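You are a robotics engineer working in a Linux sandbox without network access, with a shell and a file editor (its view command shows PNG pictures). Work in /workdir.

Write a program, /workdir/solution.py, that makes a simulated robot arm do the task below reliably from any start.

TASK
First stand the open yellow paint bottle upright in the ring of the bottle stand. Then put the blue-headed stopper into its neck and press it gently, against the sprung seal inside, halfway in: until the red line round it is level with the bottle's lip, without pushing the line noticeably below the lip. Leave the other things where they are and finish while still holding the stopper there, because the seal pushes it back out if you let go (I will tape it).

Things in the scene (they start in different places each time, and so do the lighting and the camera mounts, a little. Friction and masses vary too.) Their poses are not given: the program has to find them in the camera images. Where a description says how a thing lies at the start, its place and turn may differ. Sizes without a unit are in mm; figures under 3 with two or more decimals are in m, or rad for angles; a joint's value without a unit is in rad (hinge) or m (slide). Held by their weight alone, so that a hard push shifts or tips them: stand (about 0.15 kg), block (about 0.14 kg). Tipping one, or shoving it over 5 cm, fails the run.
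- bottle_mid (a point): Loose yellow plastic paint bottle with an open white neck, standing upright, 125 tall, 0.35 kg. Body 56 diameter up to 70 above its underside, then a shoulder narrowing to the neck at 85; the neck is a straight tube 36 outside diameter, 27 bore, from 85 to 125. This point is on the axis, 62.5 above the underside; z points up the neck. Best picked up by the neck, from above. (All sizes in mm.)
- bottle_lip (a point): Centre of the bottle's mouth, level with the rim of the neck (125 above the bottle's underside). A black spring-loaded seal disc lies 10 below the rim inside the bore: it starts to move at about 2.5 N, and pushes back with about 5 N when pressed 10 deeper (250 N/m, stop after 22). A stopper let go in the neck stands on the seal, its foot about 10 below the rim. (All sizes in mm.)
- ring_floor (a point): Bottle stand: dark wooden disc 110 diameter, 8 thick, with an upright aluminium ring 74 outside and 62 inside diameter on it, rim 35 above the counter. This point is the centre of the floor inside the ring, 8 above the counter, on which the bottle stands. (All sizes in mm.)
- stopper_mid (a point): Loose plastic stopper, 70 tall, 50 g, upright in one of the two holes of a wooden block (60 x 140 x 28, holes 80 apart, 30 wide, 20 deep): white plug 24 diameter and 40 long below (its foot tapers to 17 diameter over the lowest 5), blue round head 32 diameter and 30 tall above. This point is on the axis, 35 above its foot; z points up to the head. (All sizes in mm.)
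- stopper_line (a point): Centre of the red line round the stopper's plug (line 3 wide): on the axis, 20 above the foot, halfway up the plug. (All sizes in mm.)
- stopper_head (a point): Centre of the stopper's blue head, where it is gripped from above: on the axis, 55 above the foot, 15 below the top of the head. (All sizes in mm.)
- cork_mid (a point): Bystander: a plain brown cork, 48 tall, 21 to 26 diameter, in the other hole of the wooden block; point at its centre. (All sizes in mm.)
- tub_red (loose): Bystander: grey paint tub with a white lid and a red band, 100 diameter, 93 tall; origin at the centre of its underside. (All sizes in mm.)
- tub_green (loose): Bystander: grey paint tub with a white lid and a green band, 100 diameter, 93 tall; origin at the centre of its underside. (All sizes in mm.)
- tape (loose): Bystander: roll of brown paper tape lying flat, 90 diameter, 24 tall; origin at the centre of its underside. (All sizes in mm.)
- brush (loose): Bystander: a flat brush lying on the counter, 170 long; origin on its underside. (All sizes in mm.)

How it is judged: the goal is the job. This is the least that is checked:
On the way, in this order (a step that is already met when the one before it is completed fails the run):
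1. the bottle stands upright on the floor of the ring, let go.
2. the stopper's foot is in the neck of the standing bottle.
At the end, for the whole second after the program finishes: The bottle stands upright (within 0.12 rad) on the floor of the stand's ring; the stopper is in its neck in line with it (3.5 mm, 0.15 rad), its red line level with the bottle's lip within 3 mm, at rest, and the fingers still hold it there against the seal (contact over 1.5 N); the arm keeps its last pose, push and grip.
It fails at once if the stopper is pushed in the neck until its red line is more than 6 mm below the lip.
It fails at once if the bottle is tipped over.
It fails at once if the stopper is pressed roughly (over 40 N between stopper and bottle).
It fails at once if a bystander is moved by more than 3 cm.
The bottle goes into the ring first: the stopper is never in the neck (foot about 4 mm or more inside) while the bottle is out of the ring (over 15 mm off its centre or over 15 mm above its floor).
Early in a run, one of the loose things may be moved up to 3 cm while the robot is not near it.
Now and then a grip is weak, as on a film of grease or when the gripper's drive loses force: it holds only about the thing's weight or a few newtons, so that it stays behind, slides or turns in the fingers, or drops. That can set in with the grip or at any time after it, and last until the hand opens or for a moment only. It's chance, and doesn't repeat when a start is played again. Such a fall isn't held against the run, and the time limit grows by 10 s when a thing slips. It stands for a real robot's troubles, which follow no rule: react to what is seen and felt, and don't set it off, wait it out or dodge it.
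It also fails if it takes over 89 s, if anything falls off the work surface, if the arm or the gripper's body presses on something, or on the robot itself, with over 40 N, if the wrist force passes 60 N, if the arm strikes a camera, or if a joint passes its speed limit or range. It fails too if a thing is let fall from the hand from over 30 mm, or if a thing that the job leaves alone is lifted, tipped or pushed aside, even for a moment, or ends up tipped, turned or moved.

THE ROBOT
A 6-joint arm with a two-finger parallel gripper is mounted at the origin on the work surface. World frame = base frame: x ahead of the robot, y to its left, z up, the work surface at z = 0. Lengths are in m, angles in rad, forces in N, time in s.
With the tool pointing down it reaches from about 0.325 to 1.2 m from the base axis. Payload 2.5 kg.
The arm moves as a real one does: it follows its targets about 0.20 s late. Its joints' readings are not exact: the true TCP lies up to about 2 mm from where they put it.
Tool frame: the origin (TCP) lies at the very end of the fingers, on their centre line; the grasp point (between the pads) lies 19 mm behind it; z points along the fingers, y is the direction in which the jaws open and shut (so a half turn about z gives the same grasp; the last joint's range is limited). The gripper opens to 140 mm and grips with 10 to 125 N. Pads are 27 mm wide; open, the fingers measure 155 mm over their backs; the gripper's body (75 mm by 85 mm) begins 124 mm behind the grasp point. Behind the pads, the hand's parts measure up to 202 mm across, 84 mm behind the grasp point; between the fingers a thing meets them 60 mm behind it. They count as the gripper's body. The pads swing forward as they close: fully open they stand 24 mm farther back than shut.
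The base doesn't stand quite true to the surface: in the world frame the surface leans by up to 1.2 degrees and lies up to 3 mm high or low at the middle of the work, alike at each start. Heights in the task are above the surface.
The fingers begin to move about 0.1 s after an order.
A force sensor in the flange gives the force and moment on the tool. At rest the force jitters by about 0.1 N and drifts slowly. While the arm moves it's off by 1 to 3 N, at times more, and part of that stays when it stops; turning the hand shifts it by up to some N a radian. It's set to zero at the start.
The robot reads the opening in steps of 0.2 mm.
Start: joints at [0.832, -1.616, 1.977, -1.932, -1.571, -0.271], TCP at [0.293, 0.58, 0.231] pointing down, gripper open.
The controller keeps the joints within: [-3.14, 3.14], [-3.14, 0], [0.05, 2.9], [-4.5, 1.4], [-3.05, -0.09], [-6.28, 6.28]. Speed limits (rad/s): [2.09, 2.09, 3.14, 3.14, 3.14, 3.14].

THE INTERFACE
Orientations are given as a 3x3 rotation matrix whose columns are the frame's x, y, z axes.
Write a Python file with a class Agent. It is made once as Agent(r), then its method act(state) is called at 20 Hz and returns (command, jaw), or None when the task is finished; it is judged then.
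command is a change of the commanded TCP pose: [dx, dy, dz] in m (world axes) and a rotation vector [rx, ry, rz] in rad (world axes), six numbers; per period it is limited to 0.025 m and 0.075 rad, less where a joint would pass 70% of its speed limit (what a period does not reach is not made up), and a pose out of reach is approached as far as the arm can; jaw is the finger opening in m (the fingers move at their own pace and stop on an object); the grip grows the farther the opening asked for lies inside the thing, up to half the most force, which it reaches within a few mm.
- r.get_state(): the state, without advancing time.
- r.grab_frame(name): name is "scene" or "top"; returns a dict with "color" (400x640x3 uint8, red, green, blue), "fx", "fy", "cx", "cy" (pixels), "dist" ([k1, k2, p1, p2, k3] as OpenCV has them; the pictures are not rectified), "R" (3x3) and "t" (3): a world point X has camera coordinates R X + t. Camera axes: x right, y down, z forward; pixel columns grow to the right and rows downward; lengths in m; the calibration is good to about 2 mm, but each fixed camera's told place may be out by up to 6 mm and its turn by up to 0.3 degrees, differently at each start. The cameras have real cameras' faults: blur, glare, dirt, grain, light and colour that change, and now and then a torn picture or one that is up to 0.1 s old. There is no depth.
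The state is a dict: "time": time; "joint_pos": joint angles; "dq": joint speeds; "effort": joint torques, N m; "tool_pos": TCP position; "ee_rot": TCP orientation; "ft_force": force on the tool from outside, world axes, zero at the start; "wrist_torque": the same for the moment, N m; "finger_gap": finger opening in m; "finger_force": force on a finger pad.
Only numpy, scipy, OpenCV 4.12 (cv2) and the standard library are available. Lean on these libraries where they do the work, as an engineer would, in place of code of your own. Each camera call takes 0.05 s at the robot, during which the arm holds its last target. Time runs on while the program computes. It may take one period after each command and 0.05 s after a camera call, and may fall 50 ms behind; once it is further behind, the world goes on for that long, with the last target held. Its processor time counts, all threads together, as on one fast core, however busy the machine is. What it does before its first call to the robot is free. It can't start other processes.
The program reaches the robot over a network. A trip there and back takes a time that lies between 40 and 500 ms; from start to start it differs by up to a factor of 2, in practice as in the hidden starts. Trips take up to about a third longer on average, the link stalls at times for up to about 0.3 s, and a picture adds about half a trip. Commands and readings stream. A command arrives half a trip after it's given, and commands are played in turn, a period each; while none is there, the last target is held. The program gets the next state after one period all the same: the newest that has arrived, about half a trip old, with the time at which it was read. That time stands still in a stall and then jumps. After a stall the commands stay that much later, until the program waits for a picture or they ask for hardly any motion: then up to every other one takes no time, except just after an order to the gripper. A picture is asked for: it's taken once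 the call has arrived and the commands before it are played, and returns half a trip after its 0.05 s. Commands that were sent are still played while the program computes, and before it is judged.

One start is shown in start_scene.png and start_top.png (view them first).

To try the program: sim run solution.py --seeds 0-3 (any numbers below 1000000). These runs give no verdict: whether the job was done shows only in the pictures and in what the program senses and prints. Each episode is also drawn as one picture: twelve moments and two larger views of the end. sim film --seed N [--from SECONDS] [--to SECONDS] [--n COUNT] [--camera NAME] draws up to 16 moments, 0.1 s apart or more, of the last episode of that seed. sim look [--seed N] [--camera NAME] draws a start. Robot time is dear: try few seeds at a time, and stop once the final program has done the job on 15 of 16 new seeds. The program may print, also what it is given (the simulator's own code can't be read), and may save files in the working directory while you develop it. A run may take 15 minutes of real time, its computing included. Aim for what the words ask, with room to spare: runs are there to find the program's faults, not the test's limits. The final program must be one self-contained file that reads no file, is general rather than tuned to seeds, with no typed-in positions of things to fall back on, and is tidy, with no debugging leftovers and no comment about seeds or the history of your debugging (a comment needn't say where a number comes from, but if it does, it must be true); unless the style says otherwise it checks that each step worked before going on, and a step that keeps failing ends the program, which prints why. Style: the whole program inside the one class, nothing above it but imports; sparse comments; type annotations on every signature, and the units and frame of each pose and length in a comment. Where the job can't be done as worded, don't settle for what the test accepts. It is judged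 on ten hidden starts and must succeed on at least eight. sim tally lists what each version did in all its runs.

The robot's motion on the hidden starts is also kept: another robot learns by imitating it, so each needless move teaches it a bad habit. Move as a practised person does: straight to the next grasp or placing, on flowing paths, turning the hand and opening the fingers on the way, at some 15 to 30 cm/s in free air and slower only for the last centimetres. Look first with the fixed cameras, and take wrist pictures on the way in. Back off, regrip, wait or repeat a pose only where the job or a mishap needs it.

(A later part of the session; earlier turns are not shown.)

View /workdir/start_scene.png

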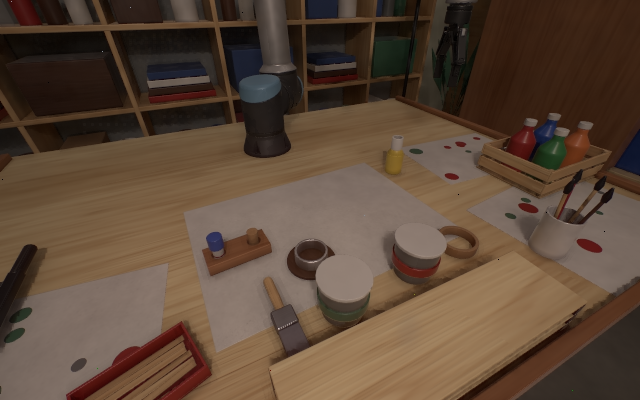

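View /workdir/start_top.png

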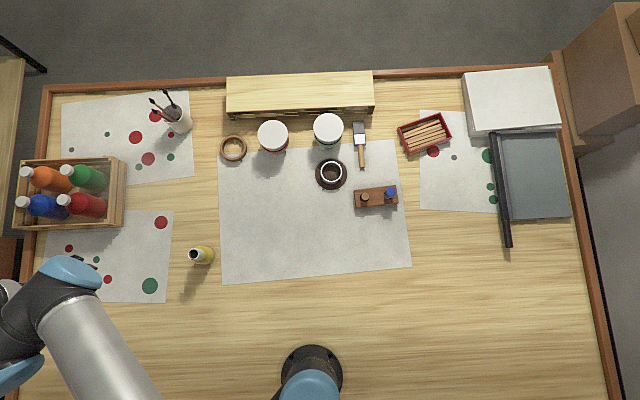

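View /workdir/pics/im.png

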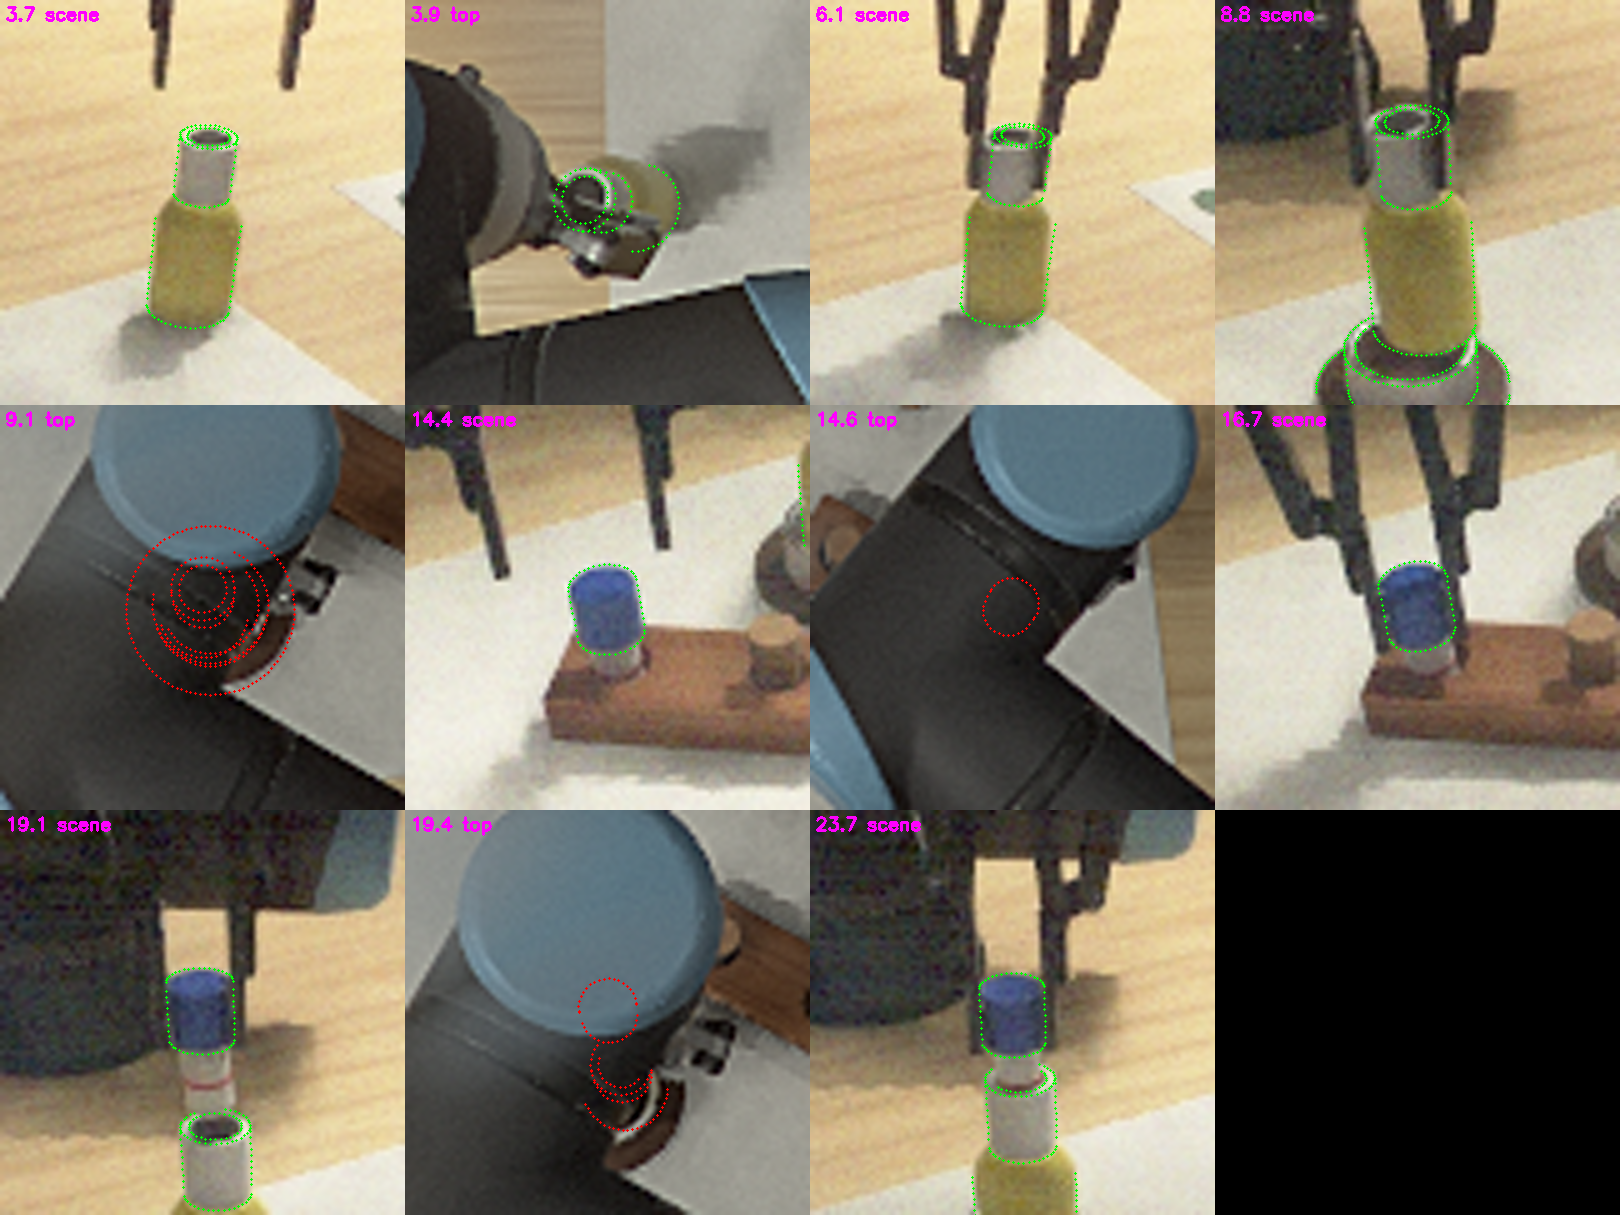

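```bash
cd /workdir; sim film --seed 1 --from 3.9 --to 5.1 --n 12 --camera scene; python3 - <<'E'
import pickle,cv2,numpy as np
L=pickle.load(open('data/log_4703384653.pkl','rb'))
T=[]
for i,c in ((2,(383,130)),(4,(385,135)),(5,(292,180)),(7,(245,195))):
    im=L['frames'][i]['color']; T.append(cv2.resize(im[c[1]-55:c[1]+45,c[0]-25:c[0]+25,::-1],None,fx=9,fy=9,interpolation=cv2.INTER_CUBIC))
cv2.imwrite('pics/im.png',np.hstack(T))
E
```

```text
picture: /workdir/pics/part_0_1.png
```

View /workdir/pics/part_0_1.png

View /workdir/pics/im.png

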